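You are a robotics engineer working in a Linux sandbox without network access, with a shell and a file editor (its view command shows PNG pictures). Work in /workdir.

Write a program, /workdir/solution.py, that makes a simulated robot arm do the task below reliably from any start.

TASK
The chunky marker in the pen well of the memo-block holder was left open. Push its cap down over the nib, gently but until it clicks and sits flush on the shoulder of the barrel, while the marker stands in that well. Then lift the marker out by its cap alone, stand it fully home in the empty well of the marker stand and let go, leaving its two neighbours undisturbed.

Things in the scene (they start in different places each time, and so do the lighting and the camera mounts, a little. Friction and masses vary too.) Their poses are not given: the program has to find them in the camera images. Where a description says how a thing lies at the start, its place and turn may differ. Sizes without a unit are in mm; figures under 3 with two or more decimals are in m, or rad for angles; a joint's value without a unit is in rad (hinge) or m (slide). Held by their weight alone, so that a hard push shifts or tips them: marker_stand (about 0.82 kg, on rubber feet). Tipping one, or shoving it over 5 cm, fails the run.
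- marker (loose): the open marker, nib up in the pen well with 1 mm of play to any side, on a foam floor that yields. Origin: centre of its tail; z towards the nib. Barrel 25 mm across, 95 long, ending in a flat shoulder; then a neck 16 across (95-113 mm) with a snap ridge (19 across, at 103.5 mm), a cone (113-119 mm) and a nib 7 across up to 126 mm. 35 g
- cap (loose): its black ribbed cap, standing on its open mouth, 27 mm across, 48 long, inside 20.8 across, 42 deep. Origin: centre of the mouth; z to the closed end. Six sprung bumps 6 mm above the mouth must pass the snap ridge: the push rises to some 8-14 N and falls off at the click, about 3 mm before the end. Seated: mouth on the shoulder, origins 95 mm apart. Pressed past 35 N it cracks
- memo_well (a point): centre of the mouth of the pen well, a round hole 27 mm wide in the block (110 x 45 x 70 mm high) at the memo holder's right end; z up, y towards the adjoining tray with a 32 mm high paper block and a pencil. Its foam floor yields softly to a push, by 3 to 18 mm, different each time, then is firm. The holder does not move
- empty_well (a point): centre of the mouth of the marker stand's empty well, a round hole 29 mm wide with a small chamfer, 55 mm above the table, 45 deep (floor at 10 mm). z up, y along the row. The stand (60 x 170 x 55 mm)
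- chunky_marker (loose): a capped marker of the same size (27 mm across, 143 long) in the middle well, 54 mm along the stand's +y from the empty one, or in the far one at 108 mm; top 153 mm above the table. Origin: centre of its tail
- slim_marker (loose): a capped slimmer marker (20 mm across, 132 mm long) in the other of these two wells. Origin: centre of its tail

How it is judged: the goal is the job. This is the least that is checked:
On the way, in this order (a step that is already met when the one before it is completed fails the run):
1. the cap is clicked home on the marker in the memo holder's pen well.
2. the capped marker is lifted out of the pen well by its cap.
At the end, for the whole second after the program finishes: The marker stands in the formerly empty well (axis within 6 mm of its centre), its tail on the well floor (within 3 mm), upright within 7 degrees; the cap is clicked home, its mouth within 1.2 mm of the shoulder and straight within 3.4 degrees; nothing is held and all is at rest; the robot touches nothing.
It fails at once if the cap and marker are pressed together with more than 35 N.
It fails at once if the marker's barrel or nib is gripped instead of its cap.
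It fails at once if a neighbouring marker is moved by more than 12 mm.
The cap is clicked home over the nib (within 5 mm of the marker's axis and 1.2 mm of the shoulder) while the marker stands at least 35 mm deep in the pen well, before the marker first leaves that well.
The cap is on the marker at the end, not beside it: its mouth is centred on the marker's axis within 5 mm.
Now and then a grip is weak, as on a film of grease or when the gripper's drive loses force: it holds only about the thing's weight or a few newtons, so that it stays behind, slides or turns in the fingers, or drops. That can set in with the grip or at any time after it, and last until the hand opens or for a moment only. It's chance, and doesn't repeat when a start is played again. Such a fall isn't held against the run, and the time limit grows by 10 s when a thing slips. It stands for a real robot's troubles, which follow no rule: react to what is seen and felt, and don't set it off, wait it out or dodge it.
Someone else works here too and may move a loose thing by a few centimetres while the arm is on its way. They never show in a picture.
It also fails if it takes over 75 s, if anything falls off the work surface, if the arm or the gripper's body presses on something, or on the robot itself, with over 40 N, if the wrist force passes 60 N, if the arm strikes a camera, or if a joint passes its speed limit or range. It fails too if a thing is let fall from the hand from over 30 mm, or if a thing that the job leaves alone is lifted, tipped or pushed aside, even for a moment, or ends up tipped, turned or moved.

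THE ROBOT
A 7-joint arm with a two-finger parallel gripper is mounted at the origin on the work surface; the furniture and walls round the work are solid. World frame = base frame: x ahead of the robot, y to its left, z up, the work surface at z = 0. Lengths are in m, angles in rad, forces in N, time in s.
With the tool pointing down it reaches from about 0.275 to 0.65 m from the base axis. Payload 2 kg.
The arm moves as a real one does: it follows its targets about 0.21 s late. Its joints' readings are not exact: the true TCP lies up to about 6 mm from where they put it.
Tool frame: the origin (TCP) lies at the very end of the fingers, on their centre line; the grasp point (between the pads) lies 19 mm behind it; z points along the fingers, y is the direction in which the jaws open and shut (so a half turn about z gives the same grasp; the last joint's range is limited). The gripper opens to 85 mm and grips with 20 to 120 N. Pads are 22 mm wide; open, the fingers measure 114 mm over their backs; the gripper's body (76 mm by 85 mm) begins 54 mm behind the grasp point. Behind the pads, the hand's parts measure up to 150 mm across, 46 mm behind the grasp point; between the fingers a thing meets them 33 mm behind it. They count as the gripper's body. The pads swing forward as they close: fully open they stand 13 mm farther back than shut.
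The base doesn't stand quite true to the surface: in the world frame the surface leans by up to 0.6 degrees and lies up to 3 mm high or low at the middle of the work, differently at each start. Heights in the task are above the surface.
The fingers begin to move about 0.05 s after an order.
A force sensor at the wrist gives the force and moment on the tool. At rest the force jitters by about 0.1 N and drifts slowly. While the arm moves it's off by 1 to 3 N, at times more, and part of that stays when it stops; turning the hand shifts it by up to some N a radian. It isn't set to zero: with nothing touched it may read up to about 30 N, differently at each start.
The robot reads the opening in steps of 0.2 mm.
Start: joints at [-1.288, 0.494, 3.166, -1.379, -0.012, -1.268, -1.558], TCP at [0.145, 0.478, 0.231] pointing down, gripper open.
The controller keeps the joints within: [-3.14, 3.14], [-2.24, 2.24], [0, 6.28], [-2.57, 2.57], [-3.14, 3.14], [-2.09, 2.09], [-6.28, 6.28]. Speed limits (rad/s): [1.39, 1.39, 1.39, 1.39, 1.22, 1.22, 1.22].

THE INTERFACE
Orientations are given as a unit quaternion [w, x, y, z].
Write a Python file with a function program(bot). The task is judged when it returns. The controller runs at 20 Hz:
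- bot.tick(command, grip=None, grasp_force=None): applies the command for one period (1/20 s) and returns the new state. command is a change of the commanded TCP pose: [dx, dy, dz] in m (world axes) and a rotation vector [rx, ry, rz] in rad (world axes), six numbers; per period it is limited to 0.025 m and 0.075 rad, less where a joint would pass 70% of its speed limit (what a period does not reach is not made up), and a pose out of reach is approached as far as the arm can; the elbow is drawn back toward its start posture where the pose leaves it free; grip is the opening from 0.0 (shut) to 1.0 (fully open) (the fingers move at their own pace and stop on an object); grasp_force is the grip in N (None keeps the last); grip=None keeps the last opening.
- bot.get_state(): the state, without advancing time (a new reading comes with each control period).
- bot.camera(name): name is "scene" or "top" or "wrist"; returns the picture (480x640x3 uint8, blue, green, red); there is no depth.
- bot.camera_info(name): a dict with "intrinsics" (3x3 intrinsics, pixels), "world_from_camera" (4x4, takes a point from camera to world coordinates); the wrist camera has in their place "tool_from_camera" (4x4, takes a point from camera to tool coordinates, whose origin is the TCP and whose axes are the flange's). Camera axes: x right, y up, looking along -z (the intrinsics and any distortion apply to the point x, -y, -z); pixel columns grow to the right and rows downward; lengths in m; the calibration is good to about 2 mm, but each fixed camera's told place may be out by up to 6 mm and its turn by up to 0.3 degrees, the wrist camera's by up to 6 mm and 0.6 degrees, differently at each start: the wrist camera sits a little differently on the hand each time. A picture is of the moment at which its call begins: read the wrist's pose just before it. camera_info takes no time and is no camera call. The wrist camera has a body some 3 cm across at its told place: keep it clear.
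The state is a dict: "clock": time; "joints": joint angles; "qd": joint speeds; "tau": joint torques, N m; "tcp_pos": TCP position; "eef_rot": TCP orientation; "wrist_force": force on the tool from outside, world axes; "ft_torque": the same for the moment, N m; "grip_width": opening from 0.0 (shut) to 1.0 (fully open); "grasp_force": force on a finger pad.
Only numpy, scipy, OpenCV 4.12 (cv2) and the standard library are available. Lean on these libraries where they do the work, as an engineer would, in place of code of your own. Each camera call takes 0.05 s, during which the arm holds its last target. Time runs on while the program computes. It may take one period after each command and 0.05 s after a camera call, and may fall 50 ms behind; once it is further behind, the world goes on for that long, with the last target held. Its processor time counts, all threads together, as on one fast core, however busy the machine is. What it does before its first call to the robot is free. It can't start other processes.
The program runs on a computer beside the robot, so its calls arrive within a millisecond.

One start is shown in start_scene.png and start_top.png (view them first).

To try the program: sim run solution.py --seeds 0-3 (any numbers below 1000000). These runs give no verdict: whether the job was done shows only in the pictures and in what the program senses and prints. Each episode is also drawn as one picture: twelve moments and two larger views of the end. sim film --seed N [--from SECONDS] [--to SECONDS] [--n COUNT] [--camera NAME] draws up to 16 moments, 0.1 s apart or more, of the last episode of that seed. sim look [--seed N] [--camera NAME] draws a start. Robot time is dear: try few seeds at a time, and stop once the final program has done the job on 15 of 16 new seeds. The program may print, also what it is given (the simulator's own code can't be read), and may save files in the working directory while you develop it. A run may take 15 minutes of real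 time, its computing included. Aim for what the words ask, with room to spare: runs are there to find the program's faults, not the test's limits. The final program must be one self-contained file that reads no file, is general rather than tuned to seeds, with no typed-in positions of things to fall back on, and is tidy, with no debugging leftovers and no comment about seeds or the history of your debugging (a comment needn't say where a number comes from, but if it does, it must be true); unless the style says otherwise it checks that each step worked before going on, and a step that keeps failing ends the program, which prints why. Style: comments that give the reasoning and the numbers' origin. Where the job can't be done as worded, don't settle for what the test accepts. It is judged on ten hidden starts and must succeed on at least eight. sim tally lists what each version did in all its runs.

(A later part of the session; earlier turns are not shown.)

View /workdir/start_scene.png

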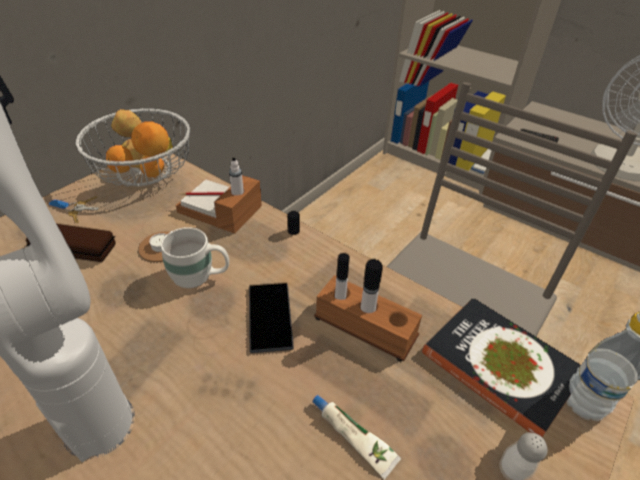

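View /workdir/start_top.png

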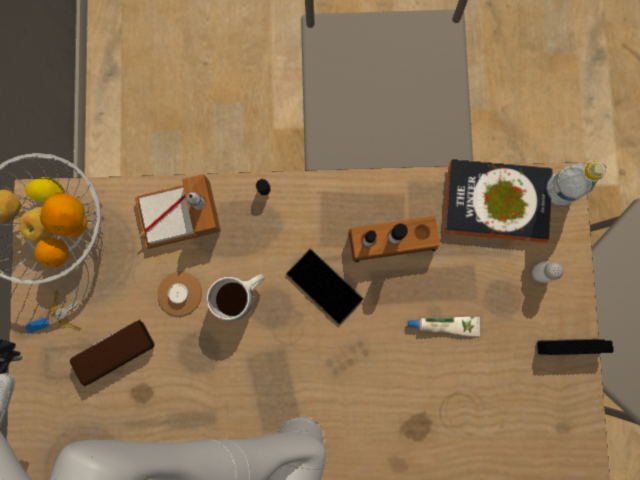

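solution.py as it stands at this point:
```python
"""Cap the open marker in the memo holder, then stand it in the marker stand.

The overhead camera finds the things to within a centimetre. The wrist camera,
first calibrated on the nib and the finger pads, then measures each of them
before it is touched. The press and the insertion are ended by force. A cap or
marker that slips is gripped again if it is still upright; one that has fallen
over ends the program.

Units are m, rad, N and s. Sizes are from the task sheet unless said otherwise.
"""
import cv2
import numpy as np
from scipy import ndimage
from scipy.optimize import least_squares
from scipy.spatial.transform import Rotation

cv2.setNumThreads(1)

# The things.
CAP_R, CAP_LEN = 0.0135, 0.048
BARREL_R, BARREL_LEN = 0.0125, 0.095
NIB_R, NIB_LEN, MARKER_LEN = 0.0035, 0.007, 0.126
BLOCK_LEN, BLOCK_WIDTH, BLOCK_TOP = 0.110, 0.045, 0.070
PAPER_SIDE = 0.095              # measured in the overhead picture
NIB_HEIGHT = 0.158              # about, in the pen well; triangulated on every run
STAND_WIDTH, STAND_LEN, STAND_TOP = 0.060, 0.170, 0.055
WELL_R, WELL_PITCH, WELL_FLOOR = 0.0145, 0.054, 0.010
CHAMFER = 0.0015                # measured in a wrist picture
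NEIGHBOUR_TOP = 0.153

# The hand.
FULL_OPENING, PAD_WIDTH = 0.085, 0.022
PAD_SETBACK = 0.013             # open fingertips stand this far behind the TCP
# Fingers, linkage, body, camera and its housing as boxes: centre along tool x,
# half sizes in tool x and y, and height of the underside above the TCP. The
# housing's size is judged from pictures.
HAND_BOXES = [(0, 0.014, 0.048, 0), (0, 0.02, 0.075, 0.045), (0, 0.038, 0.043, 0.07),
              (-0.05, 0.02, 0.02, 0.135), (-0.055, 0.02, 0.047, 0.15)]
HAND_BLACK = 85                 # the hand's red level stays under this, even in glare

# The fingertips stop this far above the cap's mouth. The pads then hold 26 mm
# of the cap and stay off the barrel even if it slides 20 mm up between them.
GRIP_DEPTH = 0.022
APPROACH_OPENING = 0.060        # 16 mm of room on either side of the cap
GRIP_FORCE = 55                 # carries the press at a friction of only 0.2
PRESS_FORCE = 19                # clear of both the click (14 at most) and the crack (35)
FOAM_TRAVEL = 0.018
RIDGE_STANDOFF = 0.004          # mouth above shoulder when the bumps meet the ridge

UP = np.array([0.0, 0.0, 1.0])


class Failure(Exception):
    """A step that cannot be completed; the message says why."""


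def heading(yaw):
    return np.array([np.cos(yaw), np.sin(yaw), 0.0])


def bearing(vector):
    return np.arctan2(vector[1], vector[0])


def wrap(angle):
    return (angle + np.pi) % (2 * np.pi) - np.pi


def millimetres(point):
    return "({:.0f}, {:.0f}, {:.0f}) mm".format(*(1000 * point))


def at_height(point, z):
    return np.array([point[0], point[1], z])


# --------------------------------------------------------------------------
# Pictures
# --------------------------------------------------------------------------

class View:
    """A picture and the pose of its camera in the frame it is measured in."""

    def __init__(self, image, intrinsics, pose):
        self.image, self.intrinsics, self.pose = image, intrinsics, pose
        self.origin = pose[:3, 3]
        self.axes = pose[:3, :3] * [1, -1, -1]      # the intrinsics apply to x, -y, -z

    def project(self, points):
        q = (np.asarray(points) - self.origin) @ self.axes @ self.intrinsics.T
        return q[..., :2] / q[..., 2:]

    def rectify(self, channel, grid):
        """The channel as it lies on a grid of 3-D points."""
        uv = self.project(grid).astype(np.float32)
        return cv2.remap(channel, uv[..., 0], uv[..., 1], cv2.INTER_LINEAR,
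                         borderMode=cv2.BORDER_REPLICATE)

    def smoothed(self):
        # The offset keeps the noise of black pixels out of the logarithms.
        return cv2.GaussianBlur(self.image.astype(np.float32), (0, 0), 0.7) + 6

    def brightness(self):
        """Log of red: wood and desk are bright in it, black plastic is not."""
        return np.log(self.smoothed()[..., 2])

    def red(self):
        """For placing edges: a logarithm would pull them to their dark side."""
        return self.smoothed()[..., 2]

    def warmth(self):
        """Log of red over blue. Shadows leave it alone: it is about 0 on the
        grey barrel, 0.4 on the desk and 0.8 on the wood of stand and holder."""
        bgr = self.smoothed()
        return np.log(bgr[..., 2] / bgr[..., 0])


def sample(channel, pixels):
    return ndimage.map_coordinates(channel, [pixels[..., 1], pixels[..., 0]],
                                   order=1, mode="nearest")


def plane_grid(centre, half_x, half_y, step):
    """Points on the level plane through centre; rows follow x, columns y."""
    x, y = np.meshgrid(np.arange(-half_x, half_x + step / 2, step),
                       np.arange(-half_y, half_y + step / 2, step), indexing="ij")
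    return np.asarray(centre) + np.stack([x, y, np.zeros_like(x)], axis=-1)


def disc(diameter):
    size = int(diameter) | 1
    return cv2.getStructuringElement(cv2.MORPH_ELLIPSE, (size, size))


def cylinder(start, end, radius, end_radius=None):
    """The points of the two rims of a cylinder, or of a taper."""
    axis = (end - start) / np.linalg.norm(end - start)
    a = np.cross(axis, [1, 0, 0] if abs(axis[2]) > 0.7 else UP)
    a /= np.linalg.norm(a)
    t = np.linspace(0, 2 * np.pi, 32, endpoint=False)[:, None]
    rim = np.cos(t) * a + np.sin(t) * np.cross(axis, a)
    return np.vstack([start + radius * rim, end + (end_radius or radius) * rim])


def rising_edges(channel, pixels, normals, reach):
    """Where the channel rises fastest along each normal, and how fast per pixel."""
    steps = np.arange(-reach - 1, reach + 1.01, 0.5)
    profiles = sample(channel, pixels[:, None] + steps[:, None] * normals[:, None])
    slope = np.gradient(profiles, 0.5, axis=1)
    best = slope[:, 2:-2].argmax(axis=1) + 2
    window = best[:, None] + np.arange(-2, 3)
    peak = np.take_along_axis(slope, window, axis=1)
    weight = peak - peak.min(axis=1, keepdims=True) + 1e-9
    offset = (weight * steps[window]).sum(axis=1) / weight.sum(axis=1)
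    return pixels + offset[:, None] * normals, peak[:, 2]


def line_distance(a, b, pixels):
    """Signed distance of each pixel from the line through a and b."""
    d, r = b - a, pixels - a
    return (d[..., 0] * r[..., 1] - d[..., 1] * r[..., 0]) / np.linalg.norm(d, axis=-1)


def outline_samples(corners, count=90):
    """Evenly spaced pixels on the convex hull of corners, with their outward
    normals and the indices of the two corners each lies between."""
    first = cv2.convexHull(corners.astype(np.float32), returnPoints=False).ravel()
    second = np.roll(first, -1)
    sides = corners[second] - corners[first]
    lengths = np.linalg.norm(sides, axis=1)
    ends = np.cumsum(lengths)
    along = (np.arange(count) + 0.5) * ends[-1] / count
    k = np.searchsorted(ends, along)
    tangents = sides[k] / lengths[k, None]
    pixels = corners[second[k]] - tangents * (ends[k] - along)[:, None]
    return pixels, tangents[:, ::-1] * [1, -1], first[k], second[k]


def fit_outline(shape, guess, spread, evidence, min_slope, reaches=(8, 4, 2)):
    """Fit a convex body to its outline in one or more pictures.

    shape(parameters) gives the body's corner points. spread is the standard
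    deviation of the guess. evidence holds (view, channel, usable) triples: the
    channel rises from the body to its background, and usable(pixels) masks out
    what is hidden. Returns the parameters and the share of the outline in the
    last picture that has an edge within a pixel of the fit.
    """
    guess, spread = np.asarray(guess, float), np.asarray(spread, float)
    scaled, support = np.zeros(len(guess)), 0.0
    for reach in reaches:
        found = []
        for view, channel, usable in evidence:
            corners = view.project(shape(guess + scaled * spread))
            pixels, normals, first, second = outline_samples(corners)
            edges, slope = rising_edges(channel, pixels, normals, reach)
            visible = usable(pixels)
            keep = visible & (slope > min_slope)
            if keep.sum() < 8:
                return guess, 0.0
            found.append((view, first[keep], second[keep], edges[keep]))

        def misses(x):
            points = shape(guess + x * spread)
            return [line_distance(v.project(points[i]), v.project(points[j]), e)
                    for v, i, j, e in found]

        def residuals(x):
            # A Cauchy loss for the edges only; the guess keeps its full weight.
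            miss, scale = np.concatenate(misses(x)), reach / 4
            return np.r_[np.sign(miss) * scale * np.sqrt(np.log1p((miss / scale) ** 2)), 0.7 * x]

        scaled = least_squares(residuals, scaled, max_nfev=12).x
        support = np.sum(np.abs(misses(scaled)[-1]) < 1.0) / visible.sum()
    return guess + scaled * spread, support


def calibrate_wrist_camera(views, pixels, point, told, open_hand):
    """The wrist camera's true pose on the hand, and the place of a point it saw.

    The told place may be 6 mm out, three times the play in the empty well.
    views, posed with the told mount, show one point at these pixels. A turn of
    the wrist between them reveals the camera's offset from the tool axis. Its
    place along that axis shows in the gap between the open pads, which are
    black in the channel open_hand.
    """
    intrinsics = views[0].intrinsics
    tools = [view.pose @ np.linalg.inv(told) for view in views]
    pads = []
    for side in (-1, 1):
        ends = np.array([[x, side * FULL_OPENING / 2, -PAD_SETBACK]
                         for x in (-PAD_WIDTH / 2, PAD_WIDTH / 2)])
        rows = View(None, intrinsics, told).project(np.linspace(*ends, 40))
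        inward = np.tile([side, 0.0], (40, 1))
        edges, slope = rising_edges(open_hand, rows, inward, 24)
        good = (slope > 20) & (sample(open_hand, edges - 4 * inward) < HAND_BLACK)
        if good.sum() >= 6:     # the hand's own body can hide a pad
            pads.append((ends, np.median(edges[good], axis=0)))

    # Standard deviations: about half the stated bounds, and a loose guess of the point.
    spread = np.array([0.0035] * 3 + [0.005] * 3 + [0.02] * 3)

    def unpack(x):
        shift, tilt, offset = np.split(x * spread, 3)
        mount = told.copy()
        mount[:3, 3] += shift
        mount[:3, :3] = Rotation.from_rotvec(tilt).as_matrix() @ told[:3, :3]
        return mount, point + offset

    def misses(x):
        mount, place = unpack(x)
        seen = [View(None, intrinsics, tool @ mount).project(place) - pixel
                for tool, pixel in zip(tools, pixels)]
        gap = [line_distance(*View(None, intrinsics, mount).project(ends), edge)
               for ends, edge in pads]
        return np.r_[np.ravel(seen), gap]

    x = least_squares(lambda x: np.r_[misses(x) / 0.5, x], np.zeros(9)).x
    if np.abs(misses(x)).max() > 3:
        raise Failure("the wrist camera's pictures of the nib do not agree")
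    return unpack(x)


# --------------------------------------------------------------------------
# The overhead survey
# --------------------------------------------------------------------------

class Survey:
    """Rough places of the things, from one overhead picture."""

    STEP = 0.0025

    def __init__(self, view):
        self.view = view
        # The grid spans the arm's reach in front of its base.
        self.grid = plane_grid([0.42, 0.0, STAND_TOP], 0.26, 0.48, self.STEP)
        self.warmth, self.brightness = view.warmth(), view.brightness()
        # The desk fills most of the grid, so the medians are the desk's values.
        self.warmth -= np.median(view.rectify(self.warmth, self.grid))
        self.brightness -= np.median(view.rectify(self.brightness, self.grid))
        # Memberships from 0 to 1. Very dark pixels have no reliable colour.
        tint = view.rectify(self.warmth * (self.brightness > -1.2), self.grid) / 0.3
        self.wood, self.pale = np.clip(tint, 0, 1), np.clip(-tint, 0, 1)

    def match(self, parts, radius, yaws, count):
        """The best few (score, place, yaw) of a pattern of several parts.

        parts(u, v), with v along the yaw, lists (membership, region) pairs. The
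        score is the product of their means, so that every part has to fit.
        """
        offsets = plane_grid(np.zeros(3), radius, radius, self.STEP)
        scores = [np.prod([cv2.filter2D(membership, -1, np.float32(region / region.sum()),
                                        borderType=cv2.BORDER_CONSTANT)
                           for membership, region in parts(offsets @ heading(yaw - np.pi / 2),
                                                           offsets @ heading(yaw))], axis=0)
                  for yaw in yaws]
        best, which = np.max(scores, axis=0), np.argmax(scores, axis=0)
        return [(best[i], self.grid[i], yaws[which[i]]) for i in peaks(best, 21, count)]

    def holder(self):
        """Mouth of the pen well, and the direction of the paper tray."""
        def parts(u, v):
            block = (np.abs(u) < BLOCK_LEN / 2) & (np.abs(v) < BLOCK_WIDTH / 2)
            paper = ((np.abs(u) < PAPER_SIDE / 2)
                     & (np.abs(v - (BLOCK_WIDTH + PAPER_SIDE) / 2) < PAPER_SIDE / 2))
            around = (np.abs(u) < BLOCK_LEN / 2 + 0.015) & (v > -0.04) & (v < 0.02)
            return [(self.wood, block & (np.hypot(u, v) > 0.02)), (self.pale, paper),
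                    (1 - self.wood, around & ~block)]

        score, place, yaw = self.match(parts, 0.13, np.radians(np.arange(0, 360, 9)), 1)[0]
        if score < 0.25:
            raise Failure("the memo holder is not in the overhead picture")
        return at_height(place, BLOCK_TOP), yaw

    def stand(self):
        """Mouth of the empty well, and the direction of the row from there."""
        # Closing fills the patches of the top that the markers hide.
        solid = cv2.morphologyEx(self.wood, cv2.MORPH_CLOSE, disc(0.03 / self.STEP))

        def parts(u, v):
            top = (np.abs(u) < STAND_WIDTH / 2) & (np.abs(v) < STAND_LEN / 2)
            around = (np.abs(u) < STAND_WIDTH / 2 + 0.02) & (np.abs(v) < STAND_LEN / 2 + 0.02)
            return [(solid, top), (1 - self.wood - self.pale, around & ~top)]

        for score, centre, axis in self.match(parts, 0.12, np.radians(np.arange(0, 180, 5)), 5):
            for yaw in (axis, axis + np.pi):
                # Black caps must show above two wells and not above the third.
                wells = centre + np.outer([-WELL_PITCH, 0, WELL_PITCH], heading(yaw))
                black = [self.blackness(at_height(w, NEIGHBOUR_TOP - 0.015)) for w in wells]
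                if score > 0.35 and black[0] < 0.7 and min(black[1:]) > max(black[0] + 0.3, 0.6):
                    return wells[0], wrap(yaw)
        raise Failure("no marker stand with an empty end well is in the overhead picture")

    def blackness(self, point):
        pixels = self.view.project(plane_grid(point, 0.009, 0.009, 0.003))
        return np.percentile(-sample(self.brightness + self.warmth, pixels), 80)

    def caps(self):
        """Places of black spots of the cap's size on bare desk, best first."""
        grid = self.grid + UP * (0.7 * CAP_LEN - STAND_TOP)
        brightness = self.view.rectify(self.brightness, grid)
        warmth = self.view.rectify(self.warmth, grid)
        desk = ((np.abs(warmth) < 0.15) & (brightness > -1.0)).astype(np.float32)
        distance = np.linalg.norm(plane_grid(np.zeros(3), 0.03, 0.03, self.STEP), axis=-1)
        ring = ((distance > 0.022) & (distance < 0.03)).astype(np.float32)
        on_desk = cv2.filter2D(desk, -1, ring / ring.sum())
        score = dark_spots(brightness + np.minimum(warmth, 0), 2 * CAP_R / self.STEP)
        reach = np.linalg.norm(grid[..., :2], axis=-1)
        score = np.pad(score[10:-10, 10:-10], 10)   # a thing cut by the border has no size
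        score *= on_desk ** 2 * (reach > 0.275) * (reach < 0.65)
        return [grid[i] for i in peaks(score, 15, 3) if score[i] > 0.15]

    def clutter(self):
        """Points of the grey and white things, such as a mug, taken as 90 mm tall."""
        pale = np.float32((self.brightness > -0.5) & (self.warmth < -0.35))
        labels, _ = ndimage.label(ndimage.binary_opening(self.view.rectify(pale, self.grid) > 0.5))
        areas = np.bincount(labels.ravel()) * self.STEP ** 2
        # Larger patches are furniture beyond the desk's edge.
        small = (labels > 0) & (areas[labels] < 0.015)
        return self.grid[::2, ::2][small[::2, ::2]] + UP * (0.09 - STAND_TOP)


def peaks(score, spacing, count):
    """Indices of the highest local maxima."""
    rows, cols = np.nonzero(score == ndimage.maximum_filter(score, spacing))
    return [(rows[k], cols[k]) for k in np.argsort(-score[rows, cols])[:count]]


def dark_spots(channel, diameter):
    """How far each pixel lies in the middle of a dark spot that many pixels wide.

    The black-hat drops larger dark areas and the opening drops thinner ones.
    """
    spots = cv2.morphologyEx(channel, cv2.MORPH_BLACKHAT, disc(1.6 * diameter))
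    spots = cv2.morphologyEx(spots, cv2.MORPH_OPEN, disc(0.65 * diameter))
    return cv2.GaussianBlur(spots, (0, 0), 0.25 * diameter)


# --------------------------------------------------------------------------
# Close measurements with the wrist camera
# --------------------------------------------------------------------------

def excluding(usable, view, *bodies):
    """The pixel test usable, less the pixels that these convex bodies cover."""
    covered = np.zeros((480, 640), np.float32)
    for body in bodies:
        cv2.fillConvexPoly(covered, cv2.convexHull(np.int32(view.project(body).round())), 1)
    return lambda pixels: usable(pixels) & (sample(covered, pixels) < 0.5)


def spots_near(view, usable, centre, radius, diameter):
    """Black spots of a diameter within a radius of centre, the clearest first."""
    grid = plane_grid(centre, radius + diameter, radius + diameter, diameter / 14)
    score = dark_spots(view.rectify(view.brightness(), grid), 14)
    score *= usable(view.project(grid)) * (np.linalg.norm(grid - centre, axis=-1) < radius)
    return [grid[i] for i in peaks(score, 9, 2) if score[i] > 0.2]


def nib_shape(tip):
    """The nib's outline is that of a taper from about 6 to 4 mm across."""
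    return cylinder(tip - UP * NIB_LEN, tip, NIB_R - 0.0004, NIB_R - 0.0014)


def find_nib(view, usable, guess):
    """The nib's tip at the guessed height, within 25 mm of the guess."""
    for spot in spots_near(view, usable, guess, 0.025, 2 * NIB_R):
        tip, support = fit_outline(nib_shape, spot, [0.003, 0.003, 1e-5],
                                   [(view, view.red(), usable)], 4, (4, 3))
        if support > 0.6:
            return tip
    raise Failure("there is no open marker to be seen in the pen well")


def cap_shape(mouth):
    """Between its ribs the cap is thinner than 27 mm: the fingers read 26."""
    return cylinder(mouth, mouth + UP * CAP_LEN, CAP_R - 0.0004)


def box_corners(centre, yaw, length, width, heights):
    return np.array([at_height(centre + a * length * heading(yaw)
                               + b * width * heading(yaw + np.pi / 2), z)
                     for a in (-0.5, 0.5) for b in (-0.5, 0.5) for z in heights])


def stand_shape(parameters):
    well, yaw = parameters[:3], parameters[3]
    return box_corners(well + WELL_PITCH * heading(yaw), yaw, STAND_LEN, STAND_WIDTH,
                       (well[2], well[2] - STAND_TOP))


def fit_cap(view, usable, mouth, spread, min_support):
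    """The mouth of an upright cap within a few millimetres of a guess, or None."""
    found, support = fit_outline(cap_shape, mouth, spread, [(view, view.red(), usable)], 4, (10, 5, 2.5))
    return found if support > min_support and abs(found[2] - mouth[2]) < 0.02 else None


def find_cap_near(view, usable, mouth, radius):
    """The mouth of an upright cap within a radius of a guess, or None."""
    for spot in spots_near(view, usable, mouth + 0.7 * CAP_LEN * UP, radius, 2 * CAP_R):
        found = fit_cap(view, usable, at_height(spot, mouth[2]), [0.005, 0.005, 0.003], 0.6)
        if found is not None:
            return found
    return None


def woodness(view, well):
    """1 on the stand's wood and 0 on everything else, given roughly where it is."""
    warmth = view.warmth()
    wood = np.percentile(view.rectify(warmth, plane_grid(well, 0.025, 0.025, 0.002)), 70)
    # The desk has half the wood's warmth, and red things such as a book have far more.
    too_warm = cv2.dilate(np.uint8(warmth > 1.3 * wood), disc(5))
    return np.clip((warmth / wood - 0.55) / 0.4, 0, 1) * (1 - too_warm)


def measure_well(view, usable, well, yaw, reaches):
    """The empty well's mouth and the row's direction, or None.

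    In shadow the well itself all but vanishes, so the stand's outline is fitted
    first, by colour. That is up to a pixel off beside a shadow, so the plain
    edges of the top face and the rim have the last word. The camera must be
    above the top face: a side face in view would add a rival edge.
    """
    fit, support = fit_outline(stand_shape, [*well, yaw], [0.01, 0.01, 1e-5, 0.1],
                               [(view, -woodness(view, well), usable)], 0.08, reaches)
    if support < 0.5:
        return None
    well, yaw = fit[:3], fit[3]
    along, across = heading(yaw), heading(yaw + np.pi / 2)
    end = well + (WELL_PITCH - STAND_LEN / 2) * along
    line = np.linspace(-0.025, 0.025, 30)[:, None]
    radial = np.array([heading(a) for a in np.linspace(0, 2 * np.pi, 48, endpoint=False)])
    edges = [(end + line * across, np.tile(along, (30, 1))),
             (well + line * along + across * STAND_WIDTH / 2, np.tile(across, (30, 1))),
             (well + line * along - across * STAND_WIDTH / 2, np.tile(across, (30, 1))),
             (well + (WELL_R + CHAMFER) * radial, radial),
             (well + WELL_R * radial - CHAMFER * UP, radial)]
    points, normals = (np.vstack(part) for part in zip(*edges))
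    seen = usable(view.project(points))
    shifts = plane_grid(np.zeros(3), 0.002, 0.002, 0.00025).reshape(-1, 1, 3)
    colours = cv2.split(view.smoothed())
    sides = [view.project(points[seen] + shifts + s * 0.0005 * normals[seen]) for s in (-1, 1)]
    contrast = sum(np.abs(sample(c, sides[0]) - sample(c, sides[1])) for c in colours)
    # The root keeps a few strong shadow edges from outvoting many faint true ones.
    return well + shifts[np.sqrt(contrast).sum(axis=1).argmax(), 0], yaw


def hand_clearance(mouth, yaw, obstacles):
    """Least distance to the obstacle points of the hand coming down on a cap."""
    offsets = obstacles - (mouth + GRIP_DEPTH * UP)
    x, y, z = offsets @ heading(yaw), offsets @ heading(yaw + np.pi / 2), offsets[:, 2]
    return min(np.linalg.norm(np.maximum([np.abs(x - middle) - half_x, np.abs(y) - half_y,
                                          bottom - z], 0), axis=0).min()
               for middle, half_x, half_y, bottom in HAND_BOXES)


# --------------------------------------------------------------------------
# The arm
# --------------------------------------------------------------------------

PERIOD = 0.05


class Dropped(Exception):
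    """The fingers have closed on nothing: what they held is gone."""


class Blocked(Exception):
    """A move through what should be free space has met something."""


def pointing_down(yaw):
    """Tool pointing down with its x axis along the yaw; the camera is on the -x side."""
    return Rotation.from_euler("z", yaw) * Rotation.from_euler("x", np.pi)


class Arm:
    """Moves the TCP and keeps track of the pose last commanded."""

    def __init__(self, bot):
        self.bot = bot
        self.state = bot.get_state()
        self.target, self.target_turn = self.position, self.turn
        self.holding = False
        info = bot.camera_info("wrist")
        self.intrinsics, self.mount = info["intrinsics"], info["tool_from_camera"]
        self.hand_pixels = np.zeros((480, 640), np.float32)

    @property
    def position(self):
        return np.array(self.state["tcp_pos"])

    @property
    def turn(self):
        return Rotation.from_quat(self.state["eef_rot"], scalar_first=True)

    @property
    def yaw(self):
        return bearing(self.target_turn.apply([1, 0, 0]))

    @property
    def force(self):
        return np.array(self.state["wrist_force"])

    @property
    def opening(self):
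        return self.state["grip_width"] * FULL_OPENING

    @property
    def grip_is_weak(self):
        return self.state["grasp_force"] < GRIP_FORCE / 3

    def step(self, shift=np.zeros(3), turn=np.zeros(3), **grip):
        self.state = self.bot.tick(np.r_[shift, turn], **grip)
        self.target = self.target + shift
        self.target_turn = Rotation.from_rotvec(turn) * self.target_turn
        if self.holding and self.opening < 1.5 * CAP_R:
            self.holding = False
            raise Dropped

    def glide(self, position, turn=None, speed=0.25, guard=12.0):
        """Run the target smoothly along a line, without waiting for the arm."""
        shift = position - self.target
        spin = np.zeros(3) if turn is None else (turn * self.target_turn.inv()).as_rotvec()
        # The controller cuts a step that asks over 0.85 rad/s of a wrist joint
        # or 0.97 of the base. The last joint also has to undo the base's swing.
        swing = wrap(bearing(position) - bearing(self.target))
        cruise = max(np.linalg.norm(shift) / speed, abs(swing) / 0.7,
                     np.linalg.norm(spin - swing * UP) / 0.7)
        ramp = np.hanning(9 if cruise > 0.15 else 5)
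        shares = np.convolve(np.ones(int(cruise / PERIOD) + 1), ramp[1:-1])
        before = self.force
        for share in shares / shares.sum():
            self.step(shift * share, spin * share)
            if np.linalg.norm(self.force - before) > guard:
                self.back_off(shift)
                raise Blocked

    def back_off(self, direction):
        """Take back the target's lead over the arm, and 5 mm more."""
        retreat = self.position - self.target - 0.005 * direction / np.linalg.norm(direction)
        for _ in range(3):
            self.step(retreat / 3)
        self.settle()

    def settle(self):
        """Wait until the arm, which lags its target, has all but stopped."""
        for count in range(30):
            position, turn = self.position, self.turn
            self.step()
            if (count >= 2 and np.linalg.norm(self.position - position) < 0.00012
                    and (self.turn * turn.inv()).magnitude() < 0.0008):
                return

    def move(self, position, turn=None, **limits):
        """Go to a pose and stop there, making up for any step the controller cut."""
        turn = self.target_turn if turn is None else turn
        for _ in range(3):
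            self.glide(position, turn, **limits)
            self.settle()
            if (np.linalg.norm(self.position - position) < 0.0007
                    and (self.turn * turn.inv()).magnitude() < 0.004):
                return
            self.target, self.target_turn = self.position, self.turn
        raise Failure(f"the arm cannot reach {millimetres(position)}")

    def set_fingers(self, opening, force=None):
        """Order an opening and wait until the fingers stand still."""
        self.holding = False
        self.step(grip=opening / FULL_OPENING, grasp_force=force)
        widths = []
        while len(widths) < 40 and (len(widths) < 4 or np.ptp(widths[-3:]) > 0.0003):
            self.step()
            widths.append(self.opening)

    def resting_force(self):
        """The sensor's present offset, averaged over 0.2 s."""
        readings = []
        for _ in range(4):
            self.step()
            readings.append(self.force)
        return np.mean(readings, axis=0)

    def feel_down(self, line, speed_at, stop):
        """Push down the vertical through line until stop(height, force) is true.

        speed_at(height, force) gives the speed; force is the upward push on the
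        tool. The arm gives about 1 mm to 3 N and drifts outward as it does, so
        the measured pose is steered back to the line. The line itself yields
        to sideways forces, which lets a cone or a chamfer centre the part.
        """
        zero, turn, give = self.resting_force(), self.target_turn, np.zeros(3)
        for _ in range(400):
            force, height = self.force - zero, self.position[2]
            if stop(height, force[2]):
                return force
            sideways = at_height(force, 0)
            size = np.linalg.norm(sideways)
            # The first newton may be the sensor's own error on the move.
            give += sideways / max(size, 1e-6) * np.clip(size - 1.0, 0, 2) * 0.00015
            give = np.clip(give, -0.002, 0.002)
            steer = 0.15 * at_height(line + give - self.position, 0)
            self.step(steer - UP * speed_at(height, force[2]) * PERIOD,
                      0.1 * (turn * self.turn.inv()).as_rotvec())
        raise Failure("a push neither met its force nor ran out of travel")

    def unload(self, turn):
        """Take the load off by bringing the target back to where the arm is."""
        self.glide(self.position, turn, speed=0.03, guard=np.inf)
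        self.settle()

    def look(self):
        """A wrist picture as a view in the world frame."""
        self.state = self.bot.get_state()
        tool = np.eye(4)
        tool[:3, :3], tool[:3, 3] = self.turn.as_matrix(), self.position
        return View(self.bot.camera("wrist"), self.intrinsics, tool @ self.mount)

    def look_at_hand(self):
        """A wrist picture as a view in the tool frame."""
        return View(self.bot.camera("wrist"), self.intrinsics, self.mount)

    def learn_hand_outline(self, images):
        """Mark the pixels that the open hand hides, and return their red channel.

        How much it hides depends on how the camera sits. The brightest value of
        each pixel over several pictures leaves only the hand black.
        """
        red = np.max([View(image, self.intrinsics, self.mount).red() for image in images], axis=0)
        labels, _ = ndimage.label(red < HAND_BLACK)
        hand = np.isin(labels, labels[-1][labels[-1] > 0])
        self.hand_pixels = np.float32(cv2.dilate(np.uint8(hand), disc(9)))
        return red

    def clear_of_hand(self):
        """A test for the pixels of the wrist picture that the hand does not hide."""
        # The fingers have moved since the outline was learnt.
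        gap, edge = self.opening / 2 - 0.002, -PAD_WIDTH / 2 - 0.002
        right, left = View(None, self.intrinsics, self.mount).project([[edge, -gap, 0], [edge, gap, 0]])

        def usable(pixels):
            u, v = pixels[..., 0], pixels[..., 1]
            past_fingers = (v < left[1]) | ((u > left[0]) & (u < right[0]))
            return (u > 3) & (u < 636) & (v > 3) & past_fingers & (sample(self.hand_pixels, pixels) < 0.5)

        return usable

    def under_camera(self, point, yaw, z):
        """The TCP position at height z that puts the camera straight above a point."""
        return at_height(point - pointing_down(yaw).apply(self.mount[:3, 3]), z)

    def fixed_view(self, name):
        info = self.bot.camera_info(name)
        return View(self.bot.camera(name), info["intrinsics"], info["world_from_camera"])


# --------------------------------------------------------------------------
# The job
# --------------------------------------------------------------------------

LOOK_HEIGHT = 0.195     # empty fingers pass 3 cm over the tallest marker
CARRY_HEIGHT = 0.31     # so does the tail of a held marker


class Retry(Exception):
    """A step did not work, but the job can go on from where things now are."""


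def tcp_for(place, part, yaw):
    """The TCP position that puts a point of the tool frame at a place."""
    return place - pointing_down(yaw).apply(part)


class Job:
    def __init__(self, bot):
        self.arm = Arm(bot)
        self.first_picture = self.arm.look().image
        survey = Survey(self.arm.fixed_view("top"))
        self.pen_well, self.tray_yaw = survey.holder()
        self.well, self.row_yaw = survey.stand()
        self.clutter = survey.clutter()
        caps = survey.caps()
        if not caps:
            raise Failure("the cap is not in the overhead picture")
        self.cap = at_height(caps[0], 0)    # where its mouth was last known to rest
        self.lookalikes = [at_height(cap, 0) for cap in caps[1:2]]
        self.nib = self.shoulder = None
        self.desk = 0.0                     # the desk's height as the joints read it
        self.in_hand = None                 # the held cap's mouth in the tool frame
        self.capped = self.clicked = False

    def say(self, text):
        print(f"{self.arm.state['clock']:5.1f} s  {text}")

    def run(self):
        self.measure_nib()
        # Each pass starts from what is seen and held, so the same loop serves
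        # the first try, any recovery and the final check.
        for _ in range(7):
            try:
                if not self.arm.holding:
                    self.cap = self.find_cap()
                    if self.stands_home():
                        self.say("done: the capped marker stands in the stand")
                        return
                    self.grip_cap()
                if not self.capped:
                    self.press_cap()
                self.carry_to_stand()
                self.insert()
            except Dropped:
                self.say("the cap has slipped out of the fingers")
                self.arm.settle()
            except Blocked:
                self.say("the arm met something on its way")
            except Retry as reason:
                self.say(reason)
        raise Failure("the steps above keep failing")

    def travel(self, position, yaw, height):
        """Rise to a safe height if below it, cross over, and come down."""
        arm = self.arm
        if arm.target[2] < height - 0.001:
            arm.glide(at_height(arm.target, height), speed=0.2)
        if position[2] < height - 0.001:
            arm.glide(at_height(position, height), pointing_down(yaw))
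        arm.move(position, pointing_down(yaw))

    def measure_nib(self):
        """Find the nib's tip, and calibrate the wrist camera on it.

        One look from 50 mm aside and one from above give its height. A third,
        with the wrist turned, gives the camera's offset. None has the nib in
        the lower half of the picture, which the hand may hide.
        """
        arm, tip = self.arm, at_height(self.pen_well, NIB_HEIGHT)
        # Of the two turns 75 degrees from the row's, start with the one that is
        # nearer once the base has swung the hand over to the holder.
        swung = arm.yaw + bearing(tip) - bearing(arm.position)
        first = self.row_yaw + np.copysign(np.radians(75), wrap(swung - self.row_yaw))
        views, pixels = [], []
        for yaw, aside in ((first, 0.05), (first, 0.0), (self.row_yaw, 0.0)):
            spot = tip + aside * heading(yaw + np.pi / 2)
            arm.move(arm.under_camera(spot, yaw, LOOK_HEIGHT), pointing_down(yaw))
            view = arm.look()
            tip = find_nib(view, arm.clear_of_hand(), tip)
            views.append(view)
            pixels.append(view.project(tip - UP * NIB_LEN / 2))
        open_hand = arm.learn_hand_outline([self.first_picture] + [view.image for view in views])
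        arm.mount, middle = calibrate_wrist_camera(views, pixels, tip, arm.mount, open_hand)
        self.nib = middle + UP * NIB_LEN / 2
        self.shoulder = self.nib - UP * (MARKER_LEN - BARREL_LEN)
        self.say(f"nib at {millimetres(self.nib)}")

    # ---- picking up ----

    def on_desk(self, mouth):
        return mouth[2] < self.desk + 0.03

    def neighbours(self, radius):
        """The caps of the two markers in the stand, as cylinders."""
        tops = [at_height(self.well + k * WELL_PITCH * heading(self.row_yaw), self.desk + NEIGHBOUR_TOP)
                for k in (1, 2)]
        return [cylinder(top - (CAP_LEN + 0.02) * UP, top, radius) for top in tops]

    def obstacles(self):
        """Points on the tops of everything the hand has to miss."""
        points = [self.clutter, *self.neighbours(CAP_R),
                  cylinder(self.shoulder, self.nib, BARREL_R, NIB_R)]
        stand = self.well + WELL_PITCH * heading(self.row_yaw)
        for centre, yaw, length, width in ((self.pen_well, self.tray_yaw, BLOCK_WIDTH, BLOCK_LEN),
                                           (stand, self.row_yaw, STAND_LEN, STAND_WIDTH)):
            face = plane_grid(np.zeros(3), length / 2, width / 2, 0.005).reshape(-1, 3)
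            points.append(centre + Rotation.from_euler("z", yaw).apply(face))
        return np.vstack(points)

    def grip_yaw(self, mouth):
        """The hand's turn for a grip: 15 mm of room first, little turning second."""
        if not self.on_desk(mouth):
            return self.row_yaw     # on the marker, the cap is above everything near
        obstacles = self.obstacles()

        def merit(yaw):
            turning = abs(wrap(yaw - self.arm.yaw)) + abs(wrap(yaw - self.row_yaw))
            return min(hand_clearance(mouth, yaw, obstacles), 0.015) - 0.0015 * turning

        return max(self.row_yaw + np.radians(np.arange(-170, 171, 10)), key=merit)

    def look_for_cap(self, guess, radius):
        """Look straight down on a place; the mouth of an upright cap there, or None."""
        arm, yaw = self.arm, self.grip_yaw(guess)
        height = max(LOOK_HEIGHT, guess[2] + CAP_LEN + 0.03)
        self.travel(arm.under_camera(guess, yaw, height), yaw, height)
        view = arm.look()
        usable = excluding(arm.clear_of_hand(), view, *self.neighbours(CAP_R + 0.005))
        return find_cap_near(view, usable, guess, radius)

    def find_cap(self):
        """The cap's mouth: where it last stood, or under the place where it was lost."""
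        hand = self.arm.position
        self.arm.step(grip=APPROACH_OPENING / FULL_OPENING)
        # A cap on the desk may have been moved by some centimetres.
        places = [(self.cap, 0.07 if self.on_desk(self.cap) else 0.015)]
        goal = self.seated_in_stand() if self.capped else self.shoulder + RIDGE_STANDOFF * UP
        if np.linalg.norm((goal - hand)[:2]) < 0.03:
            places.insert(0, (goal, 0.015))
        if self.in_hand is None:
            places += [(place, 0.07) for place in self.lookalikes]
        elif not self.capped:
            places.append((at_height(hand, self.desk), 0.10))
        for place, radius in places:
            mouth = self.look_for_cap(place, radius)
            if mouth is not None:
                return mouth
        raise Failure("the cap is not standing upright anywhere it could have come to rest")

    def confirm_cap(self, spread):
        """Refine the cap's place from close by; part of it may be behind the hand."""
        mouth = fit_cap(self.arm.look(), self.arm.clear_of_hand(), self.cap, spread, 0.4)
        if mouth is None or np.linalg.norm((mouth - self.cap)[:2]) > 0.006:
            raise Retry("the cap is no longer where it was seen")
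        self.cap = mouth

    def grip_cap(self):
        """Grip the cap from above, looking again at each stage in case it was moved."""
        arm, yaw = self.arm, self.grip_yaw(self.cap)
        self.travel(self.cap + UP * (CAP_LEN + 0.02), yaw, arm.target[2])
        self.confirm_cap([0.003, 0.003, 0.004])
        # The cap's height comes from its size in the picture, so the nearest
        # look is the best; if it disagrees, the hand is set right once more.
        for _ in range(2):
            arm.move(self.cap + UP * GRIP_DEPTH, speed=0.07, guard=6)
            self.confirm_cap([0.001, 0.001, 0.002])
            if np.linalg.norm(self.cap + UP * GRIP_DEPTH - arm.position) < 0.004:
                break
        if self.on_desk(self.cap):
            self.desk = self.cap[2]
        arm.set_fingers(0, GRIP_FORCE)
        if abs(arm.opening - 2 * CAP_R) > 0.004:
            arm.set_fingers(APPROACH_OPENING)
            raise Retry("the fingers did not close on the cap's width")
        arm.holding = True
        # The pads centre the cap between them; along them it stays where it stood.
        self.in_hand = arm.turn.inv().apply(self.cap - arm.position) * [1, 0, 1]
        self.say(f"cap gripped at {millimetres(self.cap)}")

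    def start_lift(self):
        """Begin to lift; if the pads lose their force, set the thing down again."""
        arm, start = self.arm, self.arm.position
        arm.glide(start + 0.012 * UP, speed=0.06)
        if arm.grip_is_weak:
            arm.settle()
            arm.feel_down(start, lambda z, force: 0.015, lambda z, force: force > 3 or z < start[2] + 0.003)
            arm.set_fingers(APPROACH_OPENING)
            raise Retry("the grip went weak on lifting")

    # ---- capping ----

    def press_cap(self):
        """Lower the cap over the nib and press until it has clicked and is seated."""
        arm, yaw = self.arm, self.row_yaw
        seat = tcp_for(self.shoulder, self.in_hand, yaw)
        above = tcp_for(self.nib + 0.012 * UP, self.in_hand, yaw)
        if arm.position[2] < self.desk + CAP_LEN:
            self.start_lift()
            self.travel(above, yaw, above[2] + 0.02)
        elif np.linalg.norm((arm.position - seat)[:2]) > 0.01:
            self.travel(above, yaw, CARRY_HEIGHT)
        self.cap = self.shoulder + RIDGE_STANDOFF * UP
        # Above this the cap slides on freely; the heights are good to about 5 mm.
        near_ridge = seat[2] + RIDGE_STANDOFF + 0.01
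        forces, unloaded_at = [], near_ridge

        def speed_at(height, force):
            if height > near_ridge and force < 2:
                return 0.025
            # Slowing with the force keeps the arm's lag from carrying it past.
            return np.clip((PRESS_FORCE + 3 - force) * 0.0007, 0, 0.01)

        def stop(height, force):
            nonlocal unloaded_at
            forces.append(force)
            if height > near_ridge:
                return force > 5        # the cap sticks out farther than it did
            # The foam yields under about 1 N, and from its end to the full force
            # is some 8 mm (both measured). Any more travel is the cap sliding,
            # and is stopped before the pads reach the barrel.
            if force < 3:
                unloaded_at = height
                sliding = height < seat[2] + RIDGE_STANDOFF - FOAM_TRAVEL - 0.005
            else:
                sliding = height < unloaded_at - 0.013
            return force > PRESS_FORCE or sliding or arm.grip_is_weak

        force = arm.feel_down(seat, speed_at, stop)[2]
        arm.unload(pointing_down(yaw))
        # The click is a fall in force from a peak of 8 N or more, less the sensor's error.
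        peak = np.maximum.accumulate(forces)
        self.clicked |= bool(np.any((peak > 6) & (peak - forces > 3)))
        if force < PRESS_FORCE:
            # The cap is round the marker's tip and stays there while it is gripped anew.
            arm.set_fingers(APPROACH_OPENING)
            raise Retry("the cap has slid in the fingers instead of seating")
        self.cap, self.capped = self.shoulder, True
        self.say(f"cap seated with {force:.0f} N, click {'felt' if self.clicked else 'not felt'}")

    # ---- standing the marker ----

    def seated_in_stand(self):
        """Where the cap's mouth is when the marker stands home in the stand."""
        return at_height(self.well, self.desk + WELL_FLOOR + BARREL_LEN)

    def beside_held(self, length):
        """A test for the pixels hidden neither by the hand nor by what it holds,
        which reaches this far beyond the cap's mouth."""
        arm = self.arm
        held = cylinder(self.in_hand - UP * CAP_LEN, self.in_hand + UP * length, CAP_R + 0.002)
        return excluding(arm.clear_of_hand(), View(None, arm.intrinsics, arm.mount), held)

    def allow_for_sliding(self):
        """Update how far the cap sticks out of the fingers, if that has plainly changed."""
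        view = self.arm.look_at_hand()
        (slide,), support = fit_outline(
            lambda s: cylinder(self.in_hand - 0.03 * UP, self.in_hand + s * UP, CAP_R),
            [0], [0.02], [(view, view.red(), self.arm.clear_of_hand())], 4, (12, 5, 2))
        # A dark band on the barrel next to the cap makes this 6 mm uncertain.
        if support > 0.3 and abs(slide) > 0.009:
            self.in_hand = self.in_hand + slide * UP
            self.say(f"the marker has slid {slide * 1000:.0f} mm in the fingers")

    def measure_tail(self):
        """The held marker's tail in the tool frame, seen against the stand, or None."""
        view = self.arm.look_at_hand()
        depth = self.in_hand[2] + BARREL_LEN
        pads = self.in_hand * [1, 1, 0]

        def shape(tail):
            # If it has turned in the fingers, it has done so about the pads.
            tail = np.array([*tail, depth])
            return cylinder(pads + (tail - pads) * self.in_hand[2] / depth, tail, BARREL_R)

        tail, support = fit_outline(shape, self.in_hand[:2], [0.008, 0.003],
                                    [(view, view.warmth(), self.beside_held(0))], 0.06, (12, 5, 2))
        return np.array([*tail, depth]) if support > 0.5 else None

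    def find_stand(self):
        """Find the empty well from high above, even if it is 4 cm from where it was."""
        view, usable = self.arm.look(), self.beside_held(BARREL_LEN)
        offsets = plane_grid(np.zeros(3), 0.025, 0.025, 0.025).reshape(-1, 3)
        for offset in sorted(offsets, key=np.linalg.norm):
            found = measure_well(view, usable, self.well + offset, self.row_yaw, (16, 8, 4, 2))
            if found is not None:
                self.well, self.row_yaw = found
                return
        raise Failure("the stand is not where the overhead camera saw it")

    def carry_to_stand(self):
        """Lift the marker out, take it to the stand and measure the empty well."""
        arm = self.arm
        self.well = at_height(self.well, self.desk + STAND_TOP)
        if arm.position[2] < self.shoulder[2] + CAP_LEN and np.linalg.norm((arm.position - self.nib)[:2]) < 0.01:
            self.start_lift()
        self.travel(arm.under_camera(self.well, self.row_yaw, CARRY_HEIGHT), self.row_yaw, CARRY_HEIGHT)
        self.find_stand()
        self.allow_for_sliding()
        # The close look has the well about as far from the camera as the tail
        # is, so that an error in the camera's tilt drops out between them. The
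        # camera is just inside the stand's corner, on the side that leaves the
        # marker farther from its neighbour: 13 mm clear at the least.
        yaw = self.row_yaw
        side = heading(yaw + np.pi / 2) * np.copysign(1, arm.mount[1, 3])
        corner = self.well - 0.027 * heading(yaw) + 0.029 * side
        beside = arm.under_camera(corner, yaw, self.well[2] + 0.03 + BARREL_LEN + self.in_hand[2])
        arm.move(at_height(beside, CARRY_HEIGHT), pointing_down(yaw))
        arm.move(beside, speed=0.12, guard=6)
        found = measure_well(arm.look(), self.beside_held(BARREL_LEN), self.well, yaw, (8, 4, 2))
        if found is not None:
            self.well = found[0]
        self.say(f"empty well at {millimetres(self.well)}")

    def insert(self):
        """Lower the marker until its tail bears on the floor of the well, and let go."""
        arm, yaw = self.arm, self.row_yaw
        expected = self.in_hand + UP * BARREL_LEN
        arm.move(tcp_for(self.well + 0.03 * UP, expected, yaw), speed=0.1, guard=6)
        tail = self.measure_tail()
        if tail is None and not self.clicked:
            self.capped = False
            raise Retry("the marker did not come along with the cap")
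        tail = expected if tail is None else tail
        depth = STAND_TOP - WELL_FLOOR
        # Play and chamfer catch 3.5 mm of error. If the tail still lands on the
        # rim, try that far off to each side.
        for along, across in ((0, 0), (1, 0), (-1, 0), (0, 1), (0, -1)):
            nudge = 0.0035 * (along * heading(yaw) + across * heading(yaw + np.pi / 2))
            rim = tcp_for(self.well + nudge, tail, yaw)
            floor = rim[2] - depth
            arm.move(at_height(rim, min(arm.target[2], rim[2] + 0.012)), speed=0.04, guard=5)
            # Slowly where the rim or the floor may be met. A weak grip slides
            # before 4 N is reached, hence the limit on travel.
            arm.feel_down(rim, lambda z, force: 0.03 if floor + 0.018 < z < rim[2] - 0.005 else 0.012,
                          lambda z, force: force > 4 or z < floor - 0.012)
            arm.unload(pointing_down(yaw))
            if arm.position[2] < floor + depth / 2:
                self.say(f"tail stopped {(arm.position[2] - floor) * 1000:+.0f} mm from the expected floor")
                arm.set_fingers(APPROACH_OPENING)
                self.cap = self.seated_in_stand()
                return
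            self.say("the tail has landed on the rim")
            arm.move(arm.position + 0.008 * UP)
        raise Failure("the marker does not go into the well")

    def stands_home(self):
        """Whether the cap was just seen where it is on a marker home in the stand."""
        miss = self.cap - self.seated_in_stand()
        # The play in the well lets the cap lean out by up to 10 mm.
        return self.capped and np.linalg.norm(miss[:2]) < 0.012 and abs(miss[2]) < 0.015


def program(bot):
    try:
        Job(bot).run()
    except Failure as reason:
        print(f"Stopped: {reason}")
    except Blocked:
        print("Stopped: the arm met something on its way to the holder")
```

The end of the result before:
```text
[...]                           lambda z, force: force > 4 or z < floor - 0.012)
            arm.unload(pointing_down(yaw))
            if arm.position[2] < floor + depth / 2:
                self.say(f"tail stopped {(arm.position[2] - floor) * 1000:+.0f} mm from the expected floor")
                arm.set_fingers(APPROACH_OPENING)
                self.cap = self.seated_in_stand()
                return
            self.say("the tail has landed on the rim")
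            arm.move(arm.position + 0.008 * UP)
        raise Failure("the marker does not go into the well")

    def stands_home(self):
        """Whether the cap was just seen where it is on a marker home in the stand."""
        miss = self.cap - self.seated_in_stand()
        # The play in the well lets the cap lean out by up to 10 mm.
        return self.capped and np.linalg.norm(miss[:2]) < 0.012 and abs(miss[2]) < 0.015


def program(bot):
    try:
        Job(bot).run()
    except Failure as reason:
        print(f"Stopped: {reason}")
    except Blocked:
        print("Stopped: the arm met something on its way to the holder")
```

```bash
cd /workdir; python3 - <<'E'
s=open('solution.py').read()
def rep(a,b):
    global s
    assert s.count(a)==1,(a,s.count(a)); s=s.replace(a,b)
a=s.index("def fit_outline"); b=s.index("def calibrate_wrist_camera")
s=s[:a]+'''def fit_outline(shape, guess, spread, view, channel, usable, min_slope, reaches):
    """Fit a convex body to its outline in a picture.

    shape(parameters) gives the body's corner points. spread is the standard
    deviation of the guess. The channel rises from the body to its background,
    by at least min_slope per pixel, and usable(pixels) masks out what is hidden.
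    Each pass seeks edges within one of the reaches, in pixels. Returns the
    parameters and the share of the visible outline that has an edge within a
    pixel of the fit.
    """
    guess, spread = np.asarray(guess, float), np.asarray(spread, float)
    scaled, support = np.zeros(len(guess)), 0.0
    for reach in reaches:
        pixels, normals, first, second = outline_samples(view.project(shape(guess + scaled * spread)))
        edges, slope = rising_edges(channel, pixels, normals, reach)
        visible = usable(pixels)
        keep = visible & (slope > min_slope)
        if keep.sum() < 8:
            return guess, 0.0

        def misses(x):
            corners = view.project(shape(guess + x * spread))
            return line_distance(corners[first[keep]], corners[second[keep]], edges[keep])

        def residuals(x):
            # A Cauchy loss for the edges only; the guess keeps its full weight.
            miss, scale = misses(x), reach / 4
            return np.r_[np.sign(miss) * scale * np.sqrt(np.log1p((miss / scale) ** 2)), 0.7 * x]

        scaled = least_squares(residuals, scaled, max_nfev=12).x
        support = np.sum(np.abs(misses(scaled)) < 1.0) / visible.sum()
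    return guess + scaled * spread, support


'''+s[b:]
import re
s,n=re.subn(r"\[\(view, (view\.red\(\)|view\.warmth\(\)|-woodness\(view, well\)), (usable|self\.arm\.clear_of_hand\(\)|self\.beside_held\(0\))\)\]",r"view, \1, \2",s); print(n)
rep("    def misses(x):\n        mount, place","    def misses(x, pads):\n        mount, place")
rep('''    x = least_squares(lambda x: np.r_[misses(x) / 0.5, x], np.zeros(9)).x
    if np.abs(misses(x)).max() > 3:
        raise Failure("the wrist camera's pictures of the nib do not agree")
    return unpack(x)
''','''    # Pixels are taken as good to 0.5. A false pad edge is better left out.
    for used in (pads, []):
        x = least_squares(lambda x: np.r_[misses(x, used) / 0.5, x], np.zeros(9)).x
        if np.abs(misses(x, used)).max() < 2.5:
            return unpack(x)
    raise Failure("the wrist camera's pictures of the nib do not agree")
''')
rep("# the hand's red level stays under this, even in glare","# red level between the black hand and shaded desk, from pictures")
rep("to within a centimetre. The wrist camera,","to about a centimetre. The wrist camera,")
rep("# mouth above shoulder when the bumps meet the ridge","# mouth above shoulder as the bumps meet the ridge: just before the click")
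rep("13 mm clear at the least","12 mm clear or more")
rep("lean out by up to 10 mm","lean out by about 10 mm")
rep('''        if arm.position[2] < self.shoulder[2] + CAP_LEN and np.linalg.norm((arm.position - self.nib)[:2]) < 0.01:
            self.start_lift()
''','''        if np.linalg.norm(arm.position - self.shoulder) < CAP_LEN:      # still in the pen well
            self.start_lift()
''')
rep("        if arm.position[2] < self.desk + CAP_LEN:\n","        if arm.position[2] < self.desk + CAP_LEN:       # just gripped on the desk\n")
rep('''            self.travel(above, yaw, CARRY_HEIGHT)
''','''            self.travel(above, yaw, CARRY_HEIGHT)       # high, in case the marker hangs on it
''')
rep("    a = np.cross(axis, [1, 0, 0] if abs(axis[2]) > 0.7 else UP)\n","    # All cylinders here are near upright; a fixed reference keeps the points smooth for fitting.\n    a = np.cross(axis, [1, 0, 0])\n")
open('solution.py','w').write(s)
E
python3 -m pyflakes solution.py; awk 'length>110{print FNR}' solution.py; sim run solution.py --seeds 1001-1006
```

```text
5
seed 1001: ran (37.97 s, 0.67 s of it while the program computed)
  peaks (forces smoothed over 0.04 s; joint_speed as a share of its limit): {'wrist_N': 19.22, 'joint_speed': 0.51}; upsets: ['cap was moved 31 mm at 7.9 s']
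  printed:
      7.0 s  nib at (477, 85, 152) mm
     12.3 s  cap gripped at (532, 14, -5) mm
     21.5 s  cap seated with 19 N, click felt
     27.8 s  empty well at (437, -232, 50) mm
     34.4 s  tail stopped -0 mm from the expected floor
     36.6 s  done: the capped marker stands in the stand
seed 1002: ran (37.42 s, 0.47 s of it while the program computed)
  peaks (forces smoothed over 0.04 s; joint_speed as a share of its limit): {'wrist_N': 19.23, 'joint_speed': 0.51}
  printed:
      7.0 s  nib at (469, 138, 153) mm
     12.6 s  cap gripped at (482, -36, -2) mm
     21.1 s  cap seated with 19 N, click felt
     27.5 s  empty well at (401, -211, 53) mm
     33.9 s  tail stopped +1 mm from the expected floor
     36.1 s  done: the capped marker stands in the stand
seed 1003: ran (45.09 s, 0.64 s of it while the program computed)
  peaks (forces smoothed over 0.04 s; joint_speed as a share of its limit): {'wrist_N': 19.09, 'joint_speed': 0.53}; upsets: ['cap was moved 34 mm at 2.5 s']
  printed:
      6.8 s  nib at (424, 147, 155) mm
     11.7 s  cap gripped at (446, 76, -2) mm
     14.1 s  the grip went weak on lifting
     20.2 s  cap gripped at (447, 76, -2) mm
     28.8 s  cap seated with 19 N, click felt
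     35.0 s  empty well at (480, -168, 53) mm
     41.5 s  tail stopped -0 mm from the expected floor
     43.7 s  done: the capped marker stands in the stand
seed 1004: ran (37.03 s, 0.57 s of it while the program computed)
  peaks (forces smoothed over 0.04 s; joint_speed as a share of its limit): {'wrist_N': 19.15, 'joint_speed': 0.52}; upsets: ['cap was moved 32 mm at 7.3 s']
  printed:
      6.7 s  nib at (446, 191, 154) mm
     12.0 s  cap gripped at (485, 51, -3) mm
     20.6 s  cap seated with 19 N, click felt
     26.8 s  empty well at (480, -141, 52) mm
     33.4 s  tail stopped -1 mm from the expected floor
     35.7 s  done: the capped marker stands in the stand
seed 1005: ran (37.9 s, 0.45 s of it while the program computed)
  peaks (forces smoothed over 0.04 s; joint_speed as a share of its limit): {'wrist_N': 19.0, 'joint_speed': 0.51}
  printed:
      6.4 s  nib at (469, 214, 154) mm
     12.2 s  cap gripped at (491, -11, -3) mm
     21.0 s  cap seated with 19 N, click felt
     27.7 s  empty well at (422, -215, 52) mm
     34.4 s  tail stopped -1 mm from the expected floor
     36.5 s  done: the capped marker stands in the stand
seed 1006: ran (37.86 s, 0.66 s of it while the program computed)
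  peaks (forces smoothed over 0.04 s; joint_speed as a share of its limit): {'wrist_N': 18.66, 'joint_speed': 0.53}; upsets: ['cap was moved 27 mm at 7.8 s']
  printed:
      7.0 s  nib at (458, 140, 162) mm
     12.1 s  cap gripped at (544, 16, 3) mm
     20.6 s  cap seated with 19 N, click felt
     27.4 s  empty well at (335, -330, 58) mm
     34.3 s  tail stopped -4 mm from the expected floor
     36.5 s  done: the capped marker stands in the stand
seed 1001 drawn, picture: /workdir/pics/film_37_1001.png
seed 1002 drawn, picture: /workdir/pics/film_37_1002.png
seed 1003 drawn, picture: /workdir/pics/film_37_1003.png
seed 1004 drawn, picture: /workdir/pics/film_37_1004.png
seed 1005 drawn, picture: /workdir/pics/film_37_1005.png
seed 1006 drawn, picture: /workdir/pics/film_37_1006.png
6 run
```

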